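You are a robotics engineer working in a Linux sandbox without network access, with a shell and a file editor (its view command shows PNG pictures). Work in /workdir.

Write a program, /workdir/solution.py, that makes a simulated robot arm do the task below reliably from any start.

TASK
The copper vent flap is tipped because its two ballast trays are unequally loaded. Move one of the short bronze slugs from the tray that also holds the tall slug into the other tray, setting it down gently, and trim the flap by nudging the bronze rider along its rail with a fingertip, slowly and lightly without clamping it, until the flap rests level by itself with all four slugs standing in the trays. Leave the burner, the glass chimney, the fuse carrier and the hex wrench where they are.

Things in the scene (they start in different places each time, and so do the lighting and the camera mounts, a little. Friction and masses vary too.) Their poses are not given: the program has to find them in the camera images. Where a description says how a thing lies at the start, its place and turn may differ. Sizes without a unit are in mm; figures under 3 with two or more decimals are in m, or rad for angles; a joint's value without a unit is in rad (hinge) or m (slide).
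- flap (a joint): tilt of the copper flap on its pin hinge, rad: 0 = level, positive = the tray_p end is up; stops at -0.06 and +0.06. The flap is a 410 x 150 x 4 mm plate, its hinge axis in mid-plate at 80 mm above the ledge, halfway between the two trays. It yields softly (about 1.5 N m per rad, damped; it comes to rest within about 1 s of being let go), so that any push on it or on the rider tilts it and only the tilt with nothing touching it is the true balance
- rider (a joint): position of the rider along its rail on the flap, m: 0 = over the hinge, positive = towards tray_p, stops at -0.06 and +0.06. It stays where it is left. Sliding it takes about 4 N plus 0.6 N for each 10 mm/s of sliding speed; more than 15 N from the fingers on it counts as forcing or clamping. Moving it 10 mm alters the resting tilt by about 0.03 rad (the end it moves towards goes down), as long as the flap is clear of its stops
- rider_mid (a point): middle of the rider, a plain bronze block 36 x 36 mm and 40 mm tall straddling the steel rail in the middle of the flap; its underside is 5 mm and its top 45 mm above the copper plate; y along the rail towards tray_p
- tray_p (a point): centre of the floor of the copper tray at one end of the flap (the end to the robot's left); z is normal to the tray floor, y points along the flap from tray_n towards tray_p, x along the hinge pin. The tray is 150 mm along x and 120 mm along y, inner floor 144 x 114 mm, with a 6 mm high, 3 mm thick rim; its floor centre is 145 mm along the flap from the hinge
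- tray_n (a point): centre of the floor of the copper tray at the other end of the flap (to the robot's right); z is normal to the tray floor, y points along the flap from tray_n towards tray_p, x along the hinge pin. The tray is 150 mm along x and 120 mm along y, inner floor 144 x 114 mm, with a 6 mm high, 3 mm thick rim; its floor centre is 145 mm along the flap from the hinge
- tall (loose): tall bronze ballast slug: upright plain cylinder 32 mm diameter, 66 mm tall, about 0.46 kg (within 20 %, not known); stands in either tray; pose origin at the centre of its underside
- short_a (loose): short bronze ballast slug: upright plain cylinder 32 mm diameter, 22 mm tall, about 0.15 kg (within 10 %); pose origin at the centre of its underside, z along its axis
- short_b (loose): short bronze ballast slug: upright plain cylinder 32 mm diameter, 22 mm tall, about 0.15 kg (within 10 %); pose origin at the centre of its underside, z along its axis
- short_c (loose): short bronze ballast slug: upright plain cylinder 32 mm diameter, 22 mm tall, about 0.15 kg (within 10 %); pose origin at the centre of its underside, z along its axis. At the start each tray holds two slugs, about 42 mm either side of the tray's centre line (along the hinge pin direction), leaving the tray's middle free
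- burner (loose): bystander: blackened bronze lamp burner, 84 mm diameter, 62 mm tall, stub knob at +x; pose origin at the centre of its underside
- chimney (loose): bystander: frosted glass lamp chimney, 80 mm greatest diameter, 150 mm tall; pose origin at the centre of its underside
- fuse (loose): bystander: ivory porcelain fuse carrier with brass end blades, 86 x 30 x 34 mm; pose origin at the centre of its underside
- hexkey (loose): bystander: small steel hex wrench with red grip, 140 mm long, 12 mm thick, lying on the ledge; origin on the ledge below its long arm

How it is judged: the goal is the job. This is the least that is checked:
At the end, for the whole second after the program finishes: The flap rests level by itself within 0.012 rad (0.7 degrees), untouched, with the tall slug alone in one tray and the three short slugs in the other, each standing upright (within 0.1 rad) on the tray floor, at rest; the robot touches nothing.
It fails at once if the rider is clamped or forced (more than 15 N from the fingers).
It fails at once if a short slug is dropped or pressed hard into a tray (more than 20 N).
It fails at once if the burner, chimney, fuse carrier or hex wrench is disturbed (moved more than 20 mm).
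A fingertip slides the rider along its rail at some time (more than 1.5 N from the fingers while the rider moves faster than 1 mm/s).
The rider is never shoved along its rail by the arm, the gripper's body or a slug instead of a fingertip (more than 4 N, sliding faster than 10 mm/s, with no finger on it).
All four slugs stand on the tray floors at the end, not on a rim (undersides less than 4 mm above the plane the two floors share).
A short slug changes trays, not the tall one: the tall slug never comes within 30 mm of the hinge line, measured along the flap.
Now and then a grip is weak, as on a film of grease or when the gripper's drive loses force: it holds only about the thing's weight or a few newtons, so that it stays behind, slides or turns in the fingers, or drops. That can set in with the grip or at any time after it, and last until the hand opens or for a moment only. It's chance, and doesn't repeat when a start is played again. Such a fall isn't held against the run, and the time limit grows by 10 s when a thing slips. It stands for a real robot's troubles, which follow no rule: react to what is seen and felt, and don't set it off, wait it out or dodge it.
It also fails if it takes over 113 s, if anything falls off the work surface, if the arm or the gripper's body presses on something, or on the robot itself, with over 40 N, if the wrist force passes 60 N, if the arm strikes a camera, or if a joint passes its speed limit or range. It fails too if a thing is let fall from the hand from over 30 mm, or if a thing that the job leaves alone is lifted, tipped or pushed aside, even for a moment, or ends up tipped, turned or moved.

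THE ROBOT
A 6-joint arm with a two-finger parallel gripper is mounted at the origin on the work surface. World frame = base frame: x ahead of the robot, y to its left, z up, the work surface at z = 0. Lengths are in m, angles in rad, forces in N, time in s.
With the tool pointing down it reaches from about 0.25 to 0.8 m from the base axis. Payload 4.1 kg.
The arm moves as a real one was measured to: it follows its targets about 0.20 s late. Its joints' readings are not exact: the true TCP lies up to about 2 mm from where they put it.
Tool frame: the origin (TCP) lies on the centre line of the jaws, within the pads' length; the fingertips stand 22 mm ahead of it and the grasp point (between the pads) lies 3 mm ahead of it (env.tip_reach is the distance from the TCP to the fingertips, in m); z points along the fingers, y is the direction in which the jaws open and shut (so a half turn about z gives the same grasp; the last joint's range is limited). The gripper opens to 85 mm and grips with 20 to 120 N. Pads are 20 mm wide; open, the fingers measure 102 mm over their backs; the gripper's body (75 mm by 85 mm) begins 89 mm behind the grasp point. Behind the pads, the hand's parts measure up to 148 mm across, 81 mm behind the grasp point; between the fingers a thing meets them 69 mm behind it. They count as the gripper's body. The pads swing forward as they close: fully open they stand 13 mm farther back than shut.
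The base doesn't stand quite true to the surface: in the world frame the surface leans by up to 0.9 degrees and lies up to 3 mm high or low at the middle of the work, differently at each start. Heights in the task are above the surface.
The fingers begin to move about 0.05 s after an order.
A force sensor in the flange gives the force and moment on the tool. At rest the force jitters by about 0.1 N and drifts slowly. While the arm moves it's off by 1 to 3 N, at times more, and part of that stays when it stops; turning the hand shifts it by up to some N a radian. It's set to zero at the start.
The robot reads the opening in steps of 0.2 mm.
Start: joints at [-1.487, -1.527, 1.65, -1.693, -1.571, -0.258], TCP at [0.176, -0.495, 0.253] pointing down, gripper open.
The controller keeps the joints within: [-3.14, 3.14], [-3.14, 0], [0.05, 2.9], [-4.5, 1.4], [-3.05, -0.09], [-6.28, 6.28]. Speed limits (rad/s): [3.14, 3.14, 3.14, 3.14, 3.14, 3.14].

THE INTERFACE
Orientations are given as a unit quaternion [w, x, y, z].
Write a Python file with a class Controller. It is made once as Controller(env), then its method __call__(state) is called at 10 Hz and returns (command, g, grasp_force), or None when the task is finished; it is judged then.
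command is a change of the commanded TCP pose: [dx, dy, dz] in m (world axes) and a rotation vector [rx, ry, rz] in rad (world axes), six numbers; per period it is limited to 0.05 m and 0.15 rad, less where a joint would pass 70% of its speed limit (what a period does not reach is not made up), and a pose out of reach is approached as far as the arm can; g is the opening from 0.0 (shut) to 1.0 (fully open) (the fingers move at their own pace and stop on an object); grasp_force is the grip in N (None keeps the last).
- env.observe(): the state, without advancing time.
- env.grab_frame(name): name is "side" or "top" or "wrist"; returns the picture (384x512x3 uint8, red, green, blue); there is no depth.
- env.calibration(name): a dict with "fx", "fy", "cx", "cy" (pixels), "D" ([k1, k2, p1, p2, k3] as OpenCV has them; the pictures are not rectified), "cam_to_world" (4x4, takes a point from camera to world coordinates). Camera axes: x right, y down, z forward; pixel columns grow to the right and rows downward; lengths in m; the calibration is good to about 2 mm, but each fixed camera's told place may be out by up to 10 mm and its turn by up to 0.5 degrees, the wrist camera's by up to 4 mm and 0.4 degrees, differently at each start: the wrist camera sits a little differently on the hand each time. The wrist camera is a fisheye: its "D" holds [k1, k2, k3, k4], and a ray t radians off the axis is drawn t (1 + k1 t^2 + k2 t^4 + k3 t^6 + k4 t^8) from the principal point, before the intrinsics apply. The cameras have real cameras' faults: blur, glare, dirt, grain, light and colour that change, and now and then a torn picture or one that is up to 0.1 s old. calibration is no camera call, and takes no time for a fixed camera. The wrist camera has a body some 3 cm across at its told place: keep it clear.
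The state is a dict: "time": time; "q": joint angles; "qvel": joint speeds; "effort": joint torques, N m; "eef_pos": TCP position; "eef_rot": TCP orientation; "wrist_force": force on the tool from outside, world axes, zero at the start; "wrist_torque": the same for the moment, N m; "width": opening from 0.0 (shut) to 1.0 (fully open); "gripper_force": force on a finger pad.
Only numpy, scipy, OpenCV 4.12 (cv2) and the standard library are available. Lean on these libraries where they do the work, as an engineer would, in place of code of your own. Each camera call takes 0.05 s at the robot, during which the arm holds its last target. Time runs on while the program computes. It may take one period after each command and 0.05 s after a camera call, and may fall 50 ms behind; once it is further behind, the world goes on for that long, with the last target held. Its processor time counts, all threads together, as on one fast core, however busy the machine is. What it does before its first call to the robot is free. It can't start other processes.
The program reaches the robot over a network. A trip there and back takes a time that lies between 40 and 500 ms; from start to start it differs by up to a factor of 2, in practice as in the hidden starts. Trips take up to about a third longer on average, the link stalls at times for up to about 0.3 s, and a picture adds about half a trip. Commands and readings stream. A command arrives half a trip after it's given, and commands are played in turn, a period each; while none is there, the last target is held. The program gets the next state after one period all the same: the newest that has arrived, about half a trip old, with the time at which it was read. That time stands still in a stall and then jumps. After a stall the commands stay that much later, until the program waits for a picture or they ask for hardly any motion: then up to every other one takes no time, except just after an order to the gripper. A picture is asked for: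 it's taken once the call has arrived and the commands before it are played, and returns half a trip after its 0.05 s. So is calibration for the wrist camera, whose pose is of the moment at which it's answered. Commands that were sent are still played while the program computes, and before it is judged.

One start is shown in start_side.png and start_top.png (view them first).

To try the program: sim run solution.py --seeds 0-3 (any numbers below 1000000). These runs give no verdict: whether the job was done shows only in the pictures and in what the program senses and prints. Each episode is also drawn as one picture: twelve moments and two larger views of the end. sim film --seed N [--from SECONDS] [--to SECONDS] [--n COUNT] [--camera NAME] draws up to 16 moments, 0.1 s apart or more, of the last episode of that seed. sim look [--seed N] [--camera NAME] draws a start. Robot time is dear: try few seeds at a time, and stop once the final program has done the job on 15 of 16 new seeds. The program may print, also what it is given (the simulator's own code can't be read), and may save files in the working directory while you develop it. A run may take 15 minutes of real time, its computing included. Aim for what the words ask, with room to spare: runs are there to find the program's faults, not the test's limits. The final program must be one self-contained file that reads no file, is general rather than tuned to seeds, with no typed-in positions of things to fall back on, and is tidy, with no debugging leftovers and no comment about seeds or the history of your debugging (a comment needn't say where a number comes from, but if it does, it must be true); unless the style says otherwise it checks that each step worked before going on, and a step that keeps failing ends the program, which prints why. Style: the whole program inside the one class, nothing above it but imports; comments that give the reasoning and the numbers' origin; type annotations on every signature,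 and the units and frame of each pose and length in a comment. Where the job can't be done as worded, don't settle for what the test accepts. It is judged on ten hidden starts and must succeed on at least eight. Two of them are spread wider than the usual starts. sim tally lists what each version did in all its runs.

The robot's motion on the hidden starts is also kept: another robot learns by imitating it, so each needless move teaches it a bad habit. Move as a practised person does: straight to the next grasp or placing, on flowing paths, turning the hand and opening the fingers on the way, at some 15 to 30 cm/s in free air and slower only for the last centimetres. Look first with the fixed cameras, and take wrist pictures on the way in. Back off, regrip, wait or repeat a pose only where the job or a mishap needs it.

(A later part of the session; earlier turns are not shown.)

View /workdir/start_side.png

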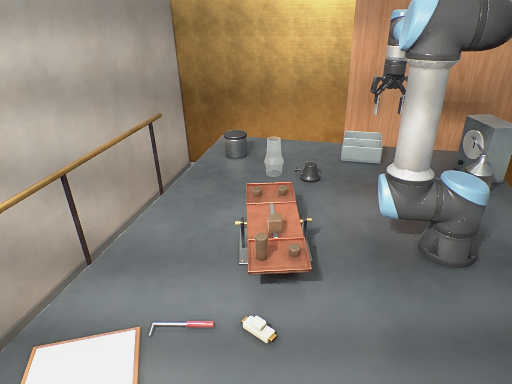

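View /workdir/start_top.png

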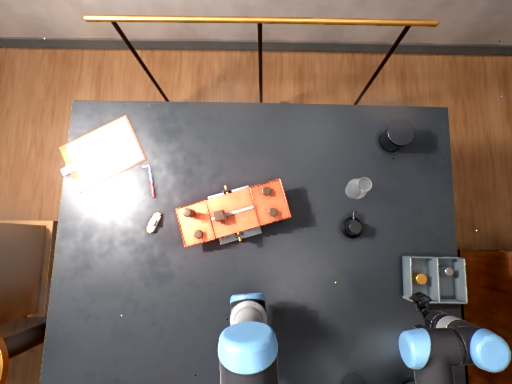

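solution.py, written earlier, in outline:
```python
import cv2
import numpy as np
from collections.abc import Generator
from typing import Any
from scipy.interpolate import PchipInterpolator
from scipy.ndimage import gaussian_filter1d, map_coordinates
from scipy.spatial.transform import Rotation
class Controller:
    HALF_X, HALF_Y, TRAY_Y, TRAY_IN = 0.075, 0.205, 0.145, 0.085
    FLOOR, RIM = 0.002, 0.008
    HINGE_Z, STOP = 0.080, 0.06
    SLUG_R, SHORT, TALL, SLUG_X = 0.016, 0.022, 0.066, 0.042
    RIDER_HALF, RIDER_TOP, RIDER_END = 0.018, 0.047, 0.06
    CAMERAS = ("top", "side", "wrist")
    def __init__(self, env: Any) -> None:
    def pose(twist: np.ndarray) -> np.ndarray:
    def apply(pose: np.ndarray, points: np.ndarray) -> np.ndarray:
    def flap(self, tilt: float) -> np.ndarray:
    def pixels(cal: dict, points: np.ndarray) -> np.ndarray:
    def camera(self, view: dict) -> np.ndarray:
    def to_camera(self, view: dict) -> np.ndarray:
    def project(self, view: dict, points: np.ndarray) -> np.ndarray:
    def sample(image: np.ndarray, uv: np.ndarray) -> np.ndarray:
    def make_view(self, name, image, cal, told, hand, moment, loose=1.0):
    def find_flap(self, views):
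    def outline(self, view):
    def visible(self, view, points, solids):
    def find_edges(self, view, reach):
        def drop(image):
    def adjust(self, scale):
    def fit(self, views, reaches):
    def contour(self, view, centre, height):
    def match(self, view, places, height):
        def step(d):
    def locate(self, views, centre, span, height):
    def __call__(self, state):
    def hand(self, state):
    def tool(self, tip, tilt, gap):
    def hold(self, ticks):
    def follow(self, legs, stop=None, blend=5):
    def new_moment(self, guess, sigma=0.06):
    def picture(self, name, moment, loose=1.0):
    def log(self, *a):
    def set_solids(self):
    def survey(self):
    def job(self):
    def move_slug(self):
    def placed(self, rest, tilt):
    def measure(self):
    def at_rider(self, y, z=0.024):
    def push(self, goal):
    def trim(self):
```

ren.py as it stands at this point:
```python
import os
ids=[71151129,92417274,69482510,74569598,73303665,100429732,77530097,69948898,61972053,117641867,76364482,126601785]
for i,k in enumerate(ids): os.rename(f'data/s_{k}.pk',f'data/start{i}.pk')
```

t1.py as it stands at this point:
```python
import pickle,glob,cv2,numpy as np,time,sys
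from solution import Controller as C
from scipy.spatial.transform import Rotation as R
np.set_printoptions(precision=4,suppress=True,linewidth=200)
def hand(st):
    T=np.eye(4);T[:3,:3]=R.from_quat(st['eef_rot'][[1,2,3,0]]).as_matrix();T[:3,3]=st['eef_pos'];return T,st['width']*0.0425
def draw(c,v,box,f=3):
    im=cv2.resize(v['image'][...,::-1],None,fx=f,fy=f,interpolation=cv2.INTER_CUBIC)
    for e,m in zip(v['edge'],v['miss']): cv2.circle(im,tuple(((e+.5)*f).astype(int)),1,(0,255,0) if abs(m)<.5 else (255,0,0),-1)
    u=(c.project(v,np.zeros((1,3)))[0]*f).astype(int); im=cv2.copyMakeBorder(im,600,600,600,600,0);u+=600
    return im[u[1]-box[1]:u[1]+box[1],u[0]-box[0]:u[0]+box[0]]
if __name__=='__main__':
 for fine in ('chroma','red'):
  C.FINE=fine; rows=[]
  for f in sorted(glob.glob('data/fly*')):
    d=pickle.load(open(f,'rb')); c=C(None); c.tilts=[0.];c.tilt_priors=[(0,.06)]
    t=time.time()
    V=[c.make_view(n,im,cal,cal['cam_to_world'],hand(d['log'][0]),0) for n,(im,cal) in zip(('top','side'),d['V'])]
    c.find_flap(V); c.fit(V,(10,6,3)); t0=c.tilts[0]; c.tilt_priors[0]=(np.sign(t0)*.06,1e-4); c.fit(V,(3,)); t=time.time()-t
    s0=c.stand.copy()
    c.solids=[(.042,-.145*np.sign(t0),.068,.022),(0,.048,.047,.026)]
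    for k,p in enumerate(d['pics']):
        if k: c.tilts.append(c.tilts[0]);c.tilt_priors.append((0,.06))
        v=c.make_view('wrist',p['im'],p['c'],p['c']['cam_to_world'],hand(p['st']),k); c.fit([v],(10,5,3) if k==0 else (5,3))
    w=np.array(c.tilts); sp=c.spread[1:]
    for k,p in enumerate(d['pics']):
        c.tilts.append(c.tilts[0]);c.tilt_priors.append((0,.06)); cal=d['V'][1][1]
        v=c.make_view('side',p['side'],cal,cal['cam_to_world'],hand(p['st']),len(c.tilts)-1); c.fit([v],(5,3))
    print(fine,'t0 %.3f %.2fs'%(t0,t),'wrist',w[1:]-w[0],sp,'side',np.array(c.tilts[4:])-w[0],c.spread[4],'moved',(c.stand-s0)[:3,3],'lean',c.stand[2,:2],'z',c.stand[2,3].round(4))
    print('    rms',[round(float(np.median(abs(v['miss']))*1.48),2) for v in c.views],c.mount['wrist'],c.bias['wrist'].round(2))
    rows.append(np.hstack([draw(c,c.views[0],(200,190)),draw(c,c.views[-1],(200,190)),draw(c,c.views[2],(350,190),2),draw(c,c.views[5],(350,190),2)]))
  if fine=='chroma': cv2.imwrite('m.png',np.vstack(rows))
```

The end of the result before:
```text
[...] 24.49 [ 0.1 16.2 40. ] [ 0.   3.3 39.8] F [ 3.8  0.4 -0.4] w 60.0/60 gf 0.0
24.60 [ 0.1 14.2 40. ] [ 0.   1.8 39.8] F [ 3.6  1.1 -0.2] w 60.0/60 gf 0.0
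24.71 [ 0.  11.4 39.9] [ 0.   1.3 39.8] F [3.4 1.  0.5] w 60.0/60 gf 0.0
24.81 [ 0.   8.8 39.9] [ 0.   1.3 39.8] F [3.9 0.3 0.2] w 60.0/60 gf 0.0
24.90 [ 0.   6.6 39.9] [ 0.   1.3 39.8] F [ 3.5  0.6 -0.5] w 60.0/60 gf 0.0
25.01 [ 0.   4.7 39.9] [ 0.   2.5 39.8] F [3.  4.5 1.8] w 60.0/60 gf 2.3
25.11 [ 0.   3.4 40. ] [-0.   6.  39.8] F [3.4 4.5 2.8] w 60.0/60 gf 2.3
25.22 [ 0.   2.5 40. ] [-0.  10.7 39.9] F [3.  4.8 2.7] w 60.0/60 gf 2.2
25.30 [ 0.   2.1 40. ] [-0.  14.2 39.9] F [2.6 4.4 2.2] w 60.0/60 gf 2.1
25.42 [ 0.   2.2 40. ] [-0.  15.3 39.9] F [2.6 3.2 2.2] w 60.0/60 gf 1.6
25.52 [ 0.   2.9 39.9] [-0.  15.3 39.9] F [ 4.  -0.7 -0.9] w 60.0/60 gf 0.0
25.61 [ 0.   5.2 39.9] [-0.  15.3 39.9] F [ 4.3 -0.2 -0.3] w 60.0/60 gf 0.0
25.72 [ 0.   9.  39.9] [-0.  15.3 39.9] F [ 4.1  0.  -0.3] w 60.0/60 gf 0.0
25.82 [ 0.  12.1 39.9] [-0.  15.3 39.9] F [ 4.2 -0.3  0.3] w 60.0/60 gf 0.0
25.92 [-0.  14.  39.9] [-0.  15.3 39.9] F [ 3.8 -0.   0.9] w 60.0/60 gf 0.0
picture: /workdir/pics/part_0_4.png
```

```bash
cd /workdir; cat > vv.py <<'E'
import pickle,sys,cv2,numpy as np
rows=[]
idx=[int(i) for i in sys.argv[1].split(',')]
for f in sys.argv[2:]:
    d=pickle.load(open(f,'rb'));row=[]
    for i in idx:
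        v=d['views'][min(i,len(d['views'])-1)];k=1.5 if v['name']=='wrist' else 3
        im=cv2.resize(v['image'][...,::-1],None,fx=k,fy=k,interpolation=cv2.INTER_CUBIC);u=np.array([256,192])*k
        if 'edge' in v and len(v['edge']):
            for e,m in zip(v['edge'],v['miss']): cv2.circle(im,tuple(((e+.5)*k).astype(int)),1,(0,255,0) if abs(m)<.6 else (255,0,0),-1)
            u=(v['edge'].max(0)+v['edge'].min(0))/2*k
        u=u.astype(int)+400;im=cv2.copyMakeBorder(im,400,400,400,400,0)[u[1]-170:u[1]+170,u[0]-250:u[0]+250].copy()
        cv2.putText(im,'%d %s %.1f'%(i,v['name'],v['t']),(5,15),0,.5,(0,255,255));row.append(im)
    rows.append(np.hstack(row))
cv2.imwrite('m.png',np.vstack(rows))
E
python3 vv.py 1,3,4,5 data/a_*
```

View /workdir/m.png

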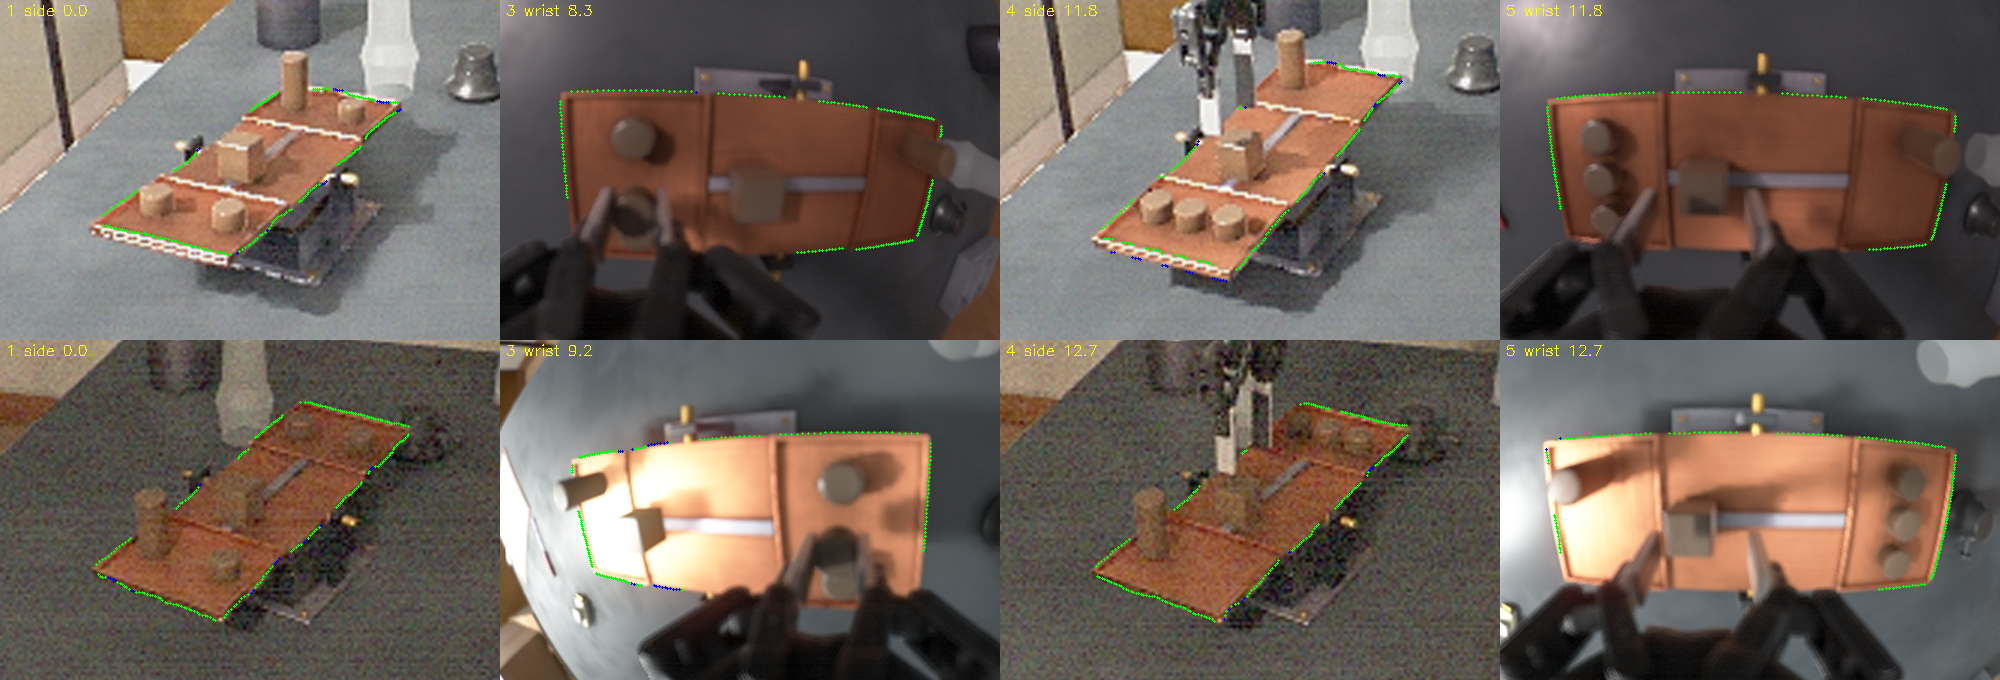

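```bash
cd /workdir; cp solution.py v1.py; cat > t3.py <<'E'
import pickle,glob,cv2,numpy as np,sys
from v1 import Controller as B
from t1 import hand,draw
np.set_printoptions(precision=1,suppress=True,linewidth=220)
class C(B):
    G=0
    def make_view(s,name,image,*a):
        v=super().make_view(name,image,*a)
        if name=='side' and s.G:
            rgb=cv2.GaussianBlur(image.astype(np.float32),(0,0),.7); b=rgb[...,2]
            gl=np.maximum(cv2.morphologyEx(b,cv2.MORPH_TOPHAT,np.ones((7,7)))-s.M,0)*s.G
            v['chroma']=v['chroma']+gl; v['red']=v['red']+gl/(rgb[...,0]+b+20)
        return v
rows=[]
for G,M in ((0,0),(.5,20),(.8,25),(1.2,30)):
    C.G=G;C.M=M;o=[];print(G,M)
    for i in range(12):
        d=pickle.load(open(f'data/start{i}.pk','rb'));c=C(None); c.tilts=[0.];c.tilt_priors=[(0,.06)]
        V=[c.make_view(n,d[n][0],d['c'+n],d['c'+n]['cam_to_world'],hand(d['st']),0) for n in ('top','side')]
        c.find_flap(V); c.fit(V,(10,6,3)); o.append(c.tilts[0]*1000)
        if i in(3,5,8,9):rows.append(draw(c,V[1],(240,200),4))
    print(np.array(o))
    for f in sorted(glob.glob('data/a_*')):
        d=pickle.load(open(f,'rb'));c=C(None);c.new_moment(0.)
        mk=lambda v,m:c.make_view(v['name'],v['image'],v['cal'],v['told'],v['hand'],m,v['loose'])
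        V=[mk(v,0) for v in d['views'][:2]];c.find_flap(V); c.fit(V,(10,6,3));c.tilt_priors[0]=(np.sign(c.tilts[0])*.06,1e-4)
        c.tall,c.others,c.rider=d['tall'],d['others'],.05;c.set_solids();c.fit(V,(3,));c.fit([mk(d['views'][2],0)],(10,5,3))
        for v in d['views'][4:]: c.fit([mk(v,c.new_moment(d['tilts'][v['moment']]))],(6,3))
        t=np.array(c.tilts[1:])*1000;print(' side',t[::2]);print(' wrst',t[1::2])
cv2.imwrite('m.png',np.vstack([np.hstack(rows[4*i:4*i+4]) for i in range(4)]))
E
sed -i 's/from solution import/from v1 import/' t1.py; python3 t3.py
```

View /workdir/m.png

```text
0 0
[ 57.7 -44.2  67.1  43.2 -65.4  93.9  54.5 -50.5  51.3  52.6 -55.4 -61.5]
 side [-56.5 -37.9   5.3  -3.1 -55.4 -53.3 -38.4 -21.6  -2.7  21.9  36.2  53.5  62.1]
 wrst [-57.9 -39.    4.5  -1.6 -58.4 -56.3 -39.8 -23.1  -3.1  18.7  35.5  54.8  61.8]
 side [-60.1  50.2  -6.    4.3  -4.5   4.4  -3.7 -58.7 -46.7 -39.5 -27.6  -5.2  15.4  31.3  50.7  56.3]
 wrst [-68.9  51.3 -10.5   0.1  -8.2  -0.2  -8.5 -69.  -53.  -47.2 -31.2  -9.9  12.6  30.1  49.4  56.6]
0.5 20
[ 57.6 -44.1  67.1  43.7 -65.5  91.5  54.6 -50.5  50.7  52.6 -55.9 -61.6]
 side [-59.1 -40.8   1.9  -6.6 -58.2 -56.6 -41.3 -23.3  -6.6  20.4  34.7  50.   58.2]
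 wrst [-53.8 -33.5  10.1   4.1 -53.  -50.8 -34.3 -17.5   2.7  24.3  41.3  60.3  67.4]
 side [-60.2  50.2  -6.    4.3  -4.6   4.4  -3.6 -58.7 -46.6 -39.7 -27.5  -5.1  15.4  31.3  50.7  56.2]
 wrst [-68.8  51.3 -10.5   0.2  -8.2  -0.2  -8.4 -69.  -53.  -47.2 -31.1  -9.8  12.7  30.2  49.4  56.6]
0.8 25
[ 57.7 -44.1  67.1  44.  -65.5  91.2  54.5 -50.5  50.5  52.6 -55.9 -61.5]
 side [-58.6 -39.7   3.4  -5.2 -57.2 -55.3 -39.9 -21.6  -5.2  22.5  36.5  51.3  59.6]
 wrst [-53.9 -33.7  10.    3.9 -53.1 -51.  -34.4 -17.7   2.5  24.2  41.1  60.3  67.3]
 side [-60.2  50.3  -6.    4.3  -4.5   4.4  -3.6 -58.7 -46.6 -39.7 -27.6  -5.1  15.4  31.3  50.8  56.2]
 wrst [-68.9  51.3 -10.5   0.1  -8.2  -0.2  -8.5 -69.  -53.  -47.2 -31.2  -9.8  12.7  30.1  49.4  56.6]
1.2 30
[ 57.7 -44.2  67.1  44.1 -65.4  89.1  54.5 -50.4  50.5  52.9 -55.7 -61.5]
 side [-58.  -38.7   4.3  -4.3 -56.7 -54.3 -38.9 -20.3  -4.3  24.1  37.6  51.9  60. ]
 wrst [-54.1 -33.8   9.8   3.7 -53.3 -51.2 -34.6 -17.8   2.3  24.   40.9  60.1  67.1]
 side [-60.1  50.2  -6.    4.3  -4.5   4.5  -3.7 -58.7 -46.6 -39.6 -27.6  -5.2  15.4  31.3  50.8  56.2]
 wrst [-68.9  51.3 -10.6   0.1  -8.2  -0.2  -8.5 -69.  -53.  -47.2 -31.2  -9.9  12.6  30.1  49.3  56.6]
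```

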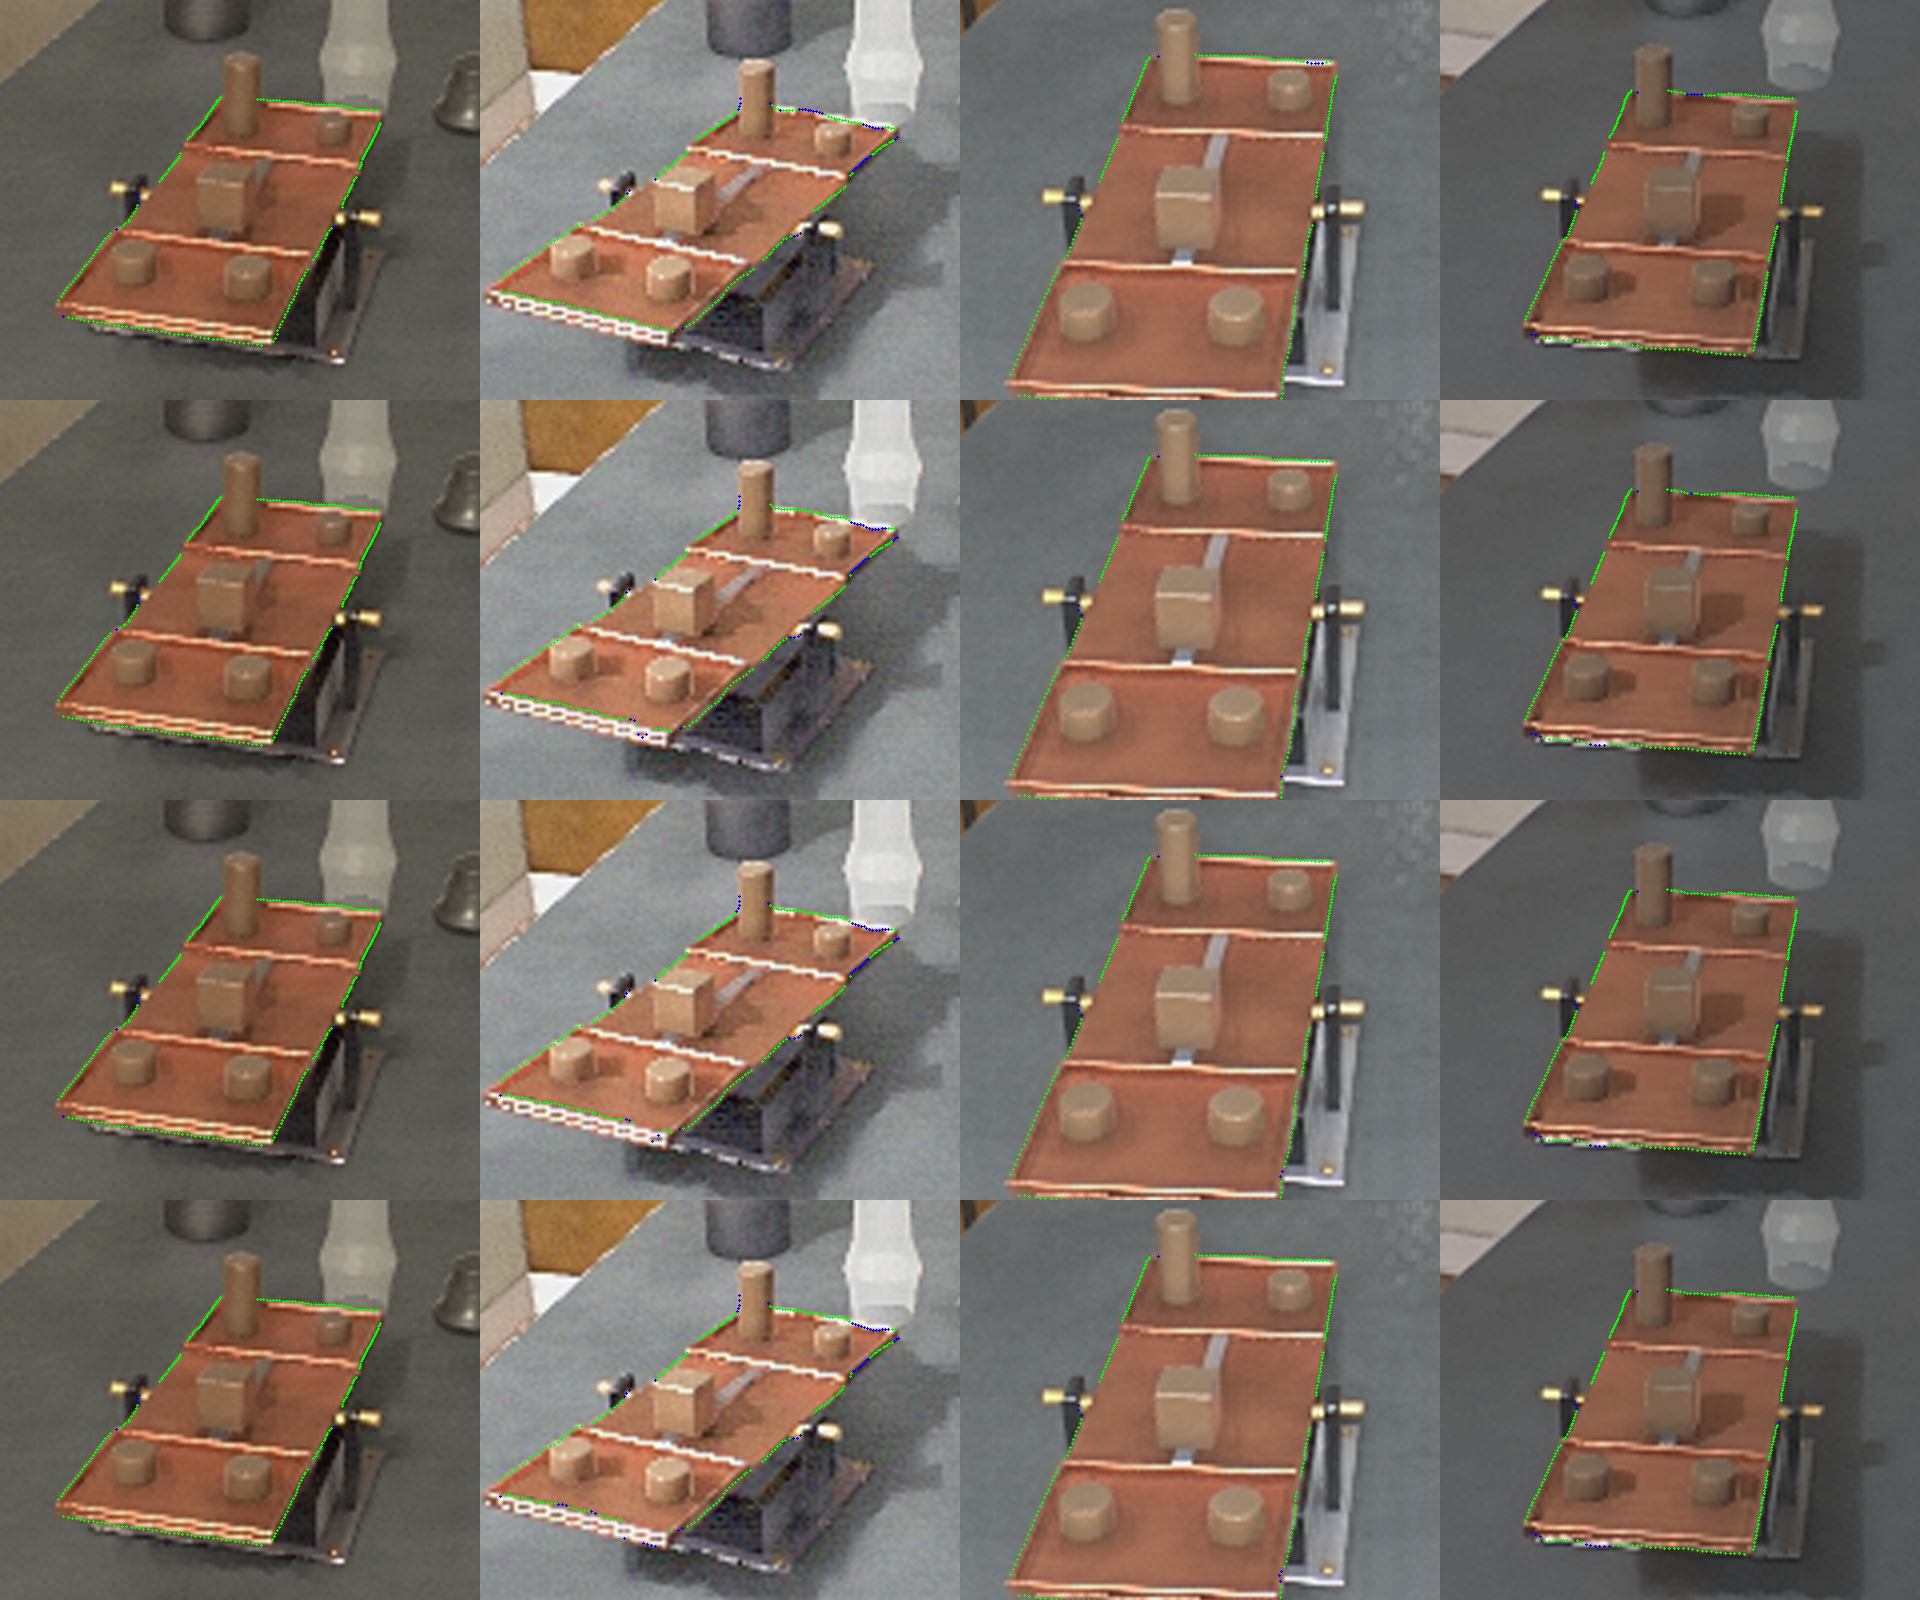

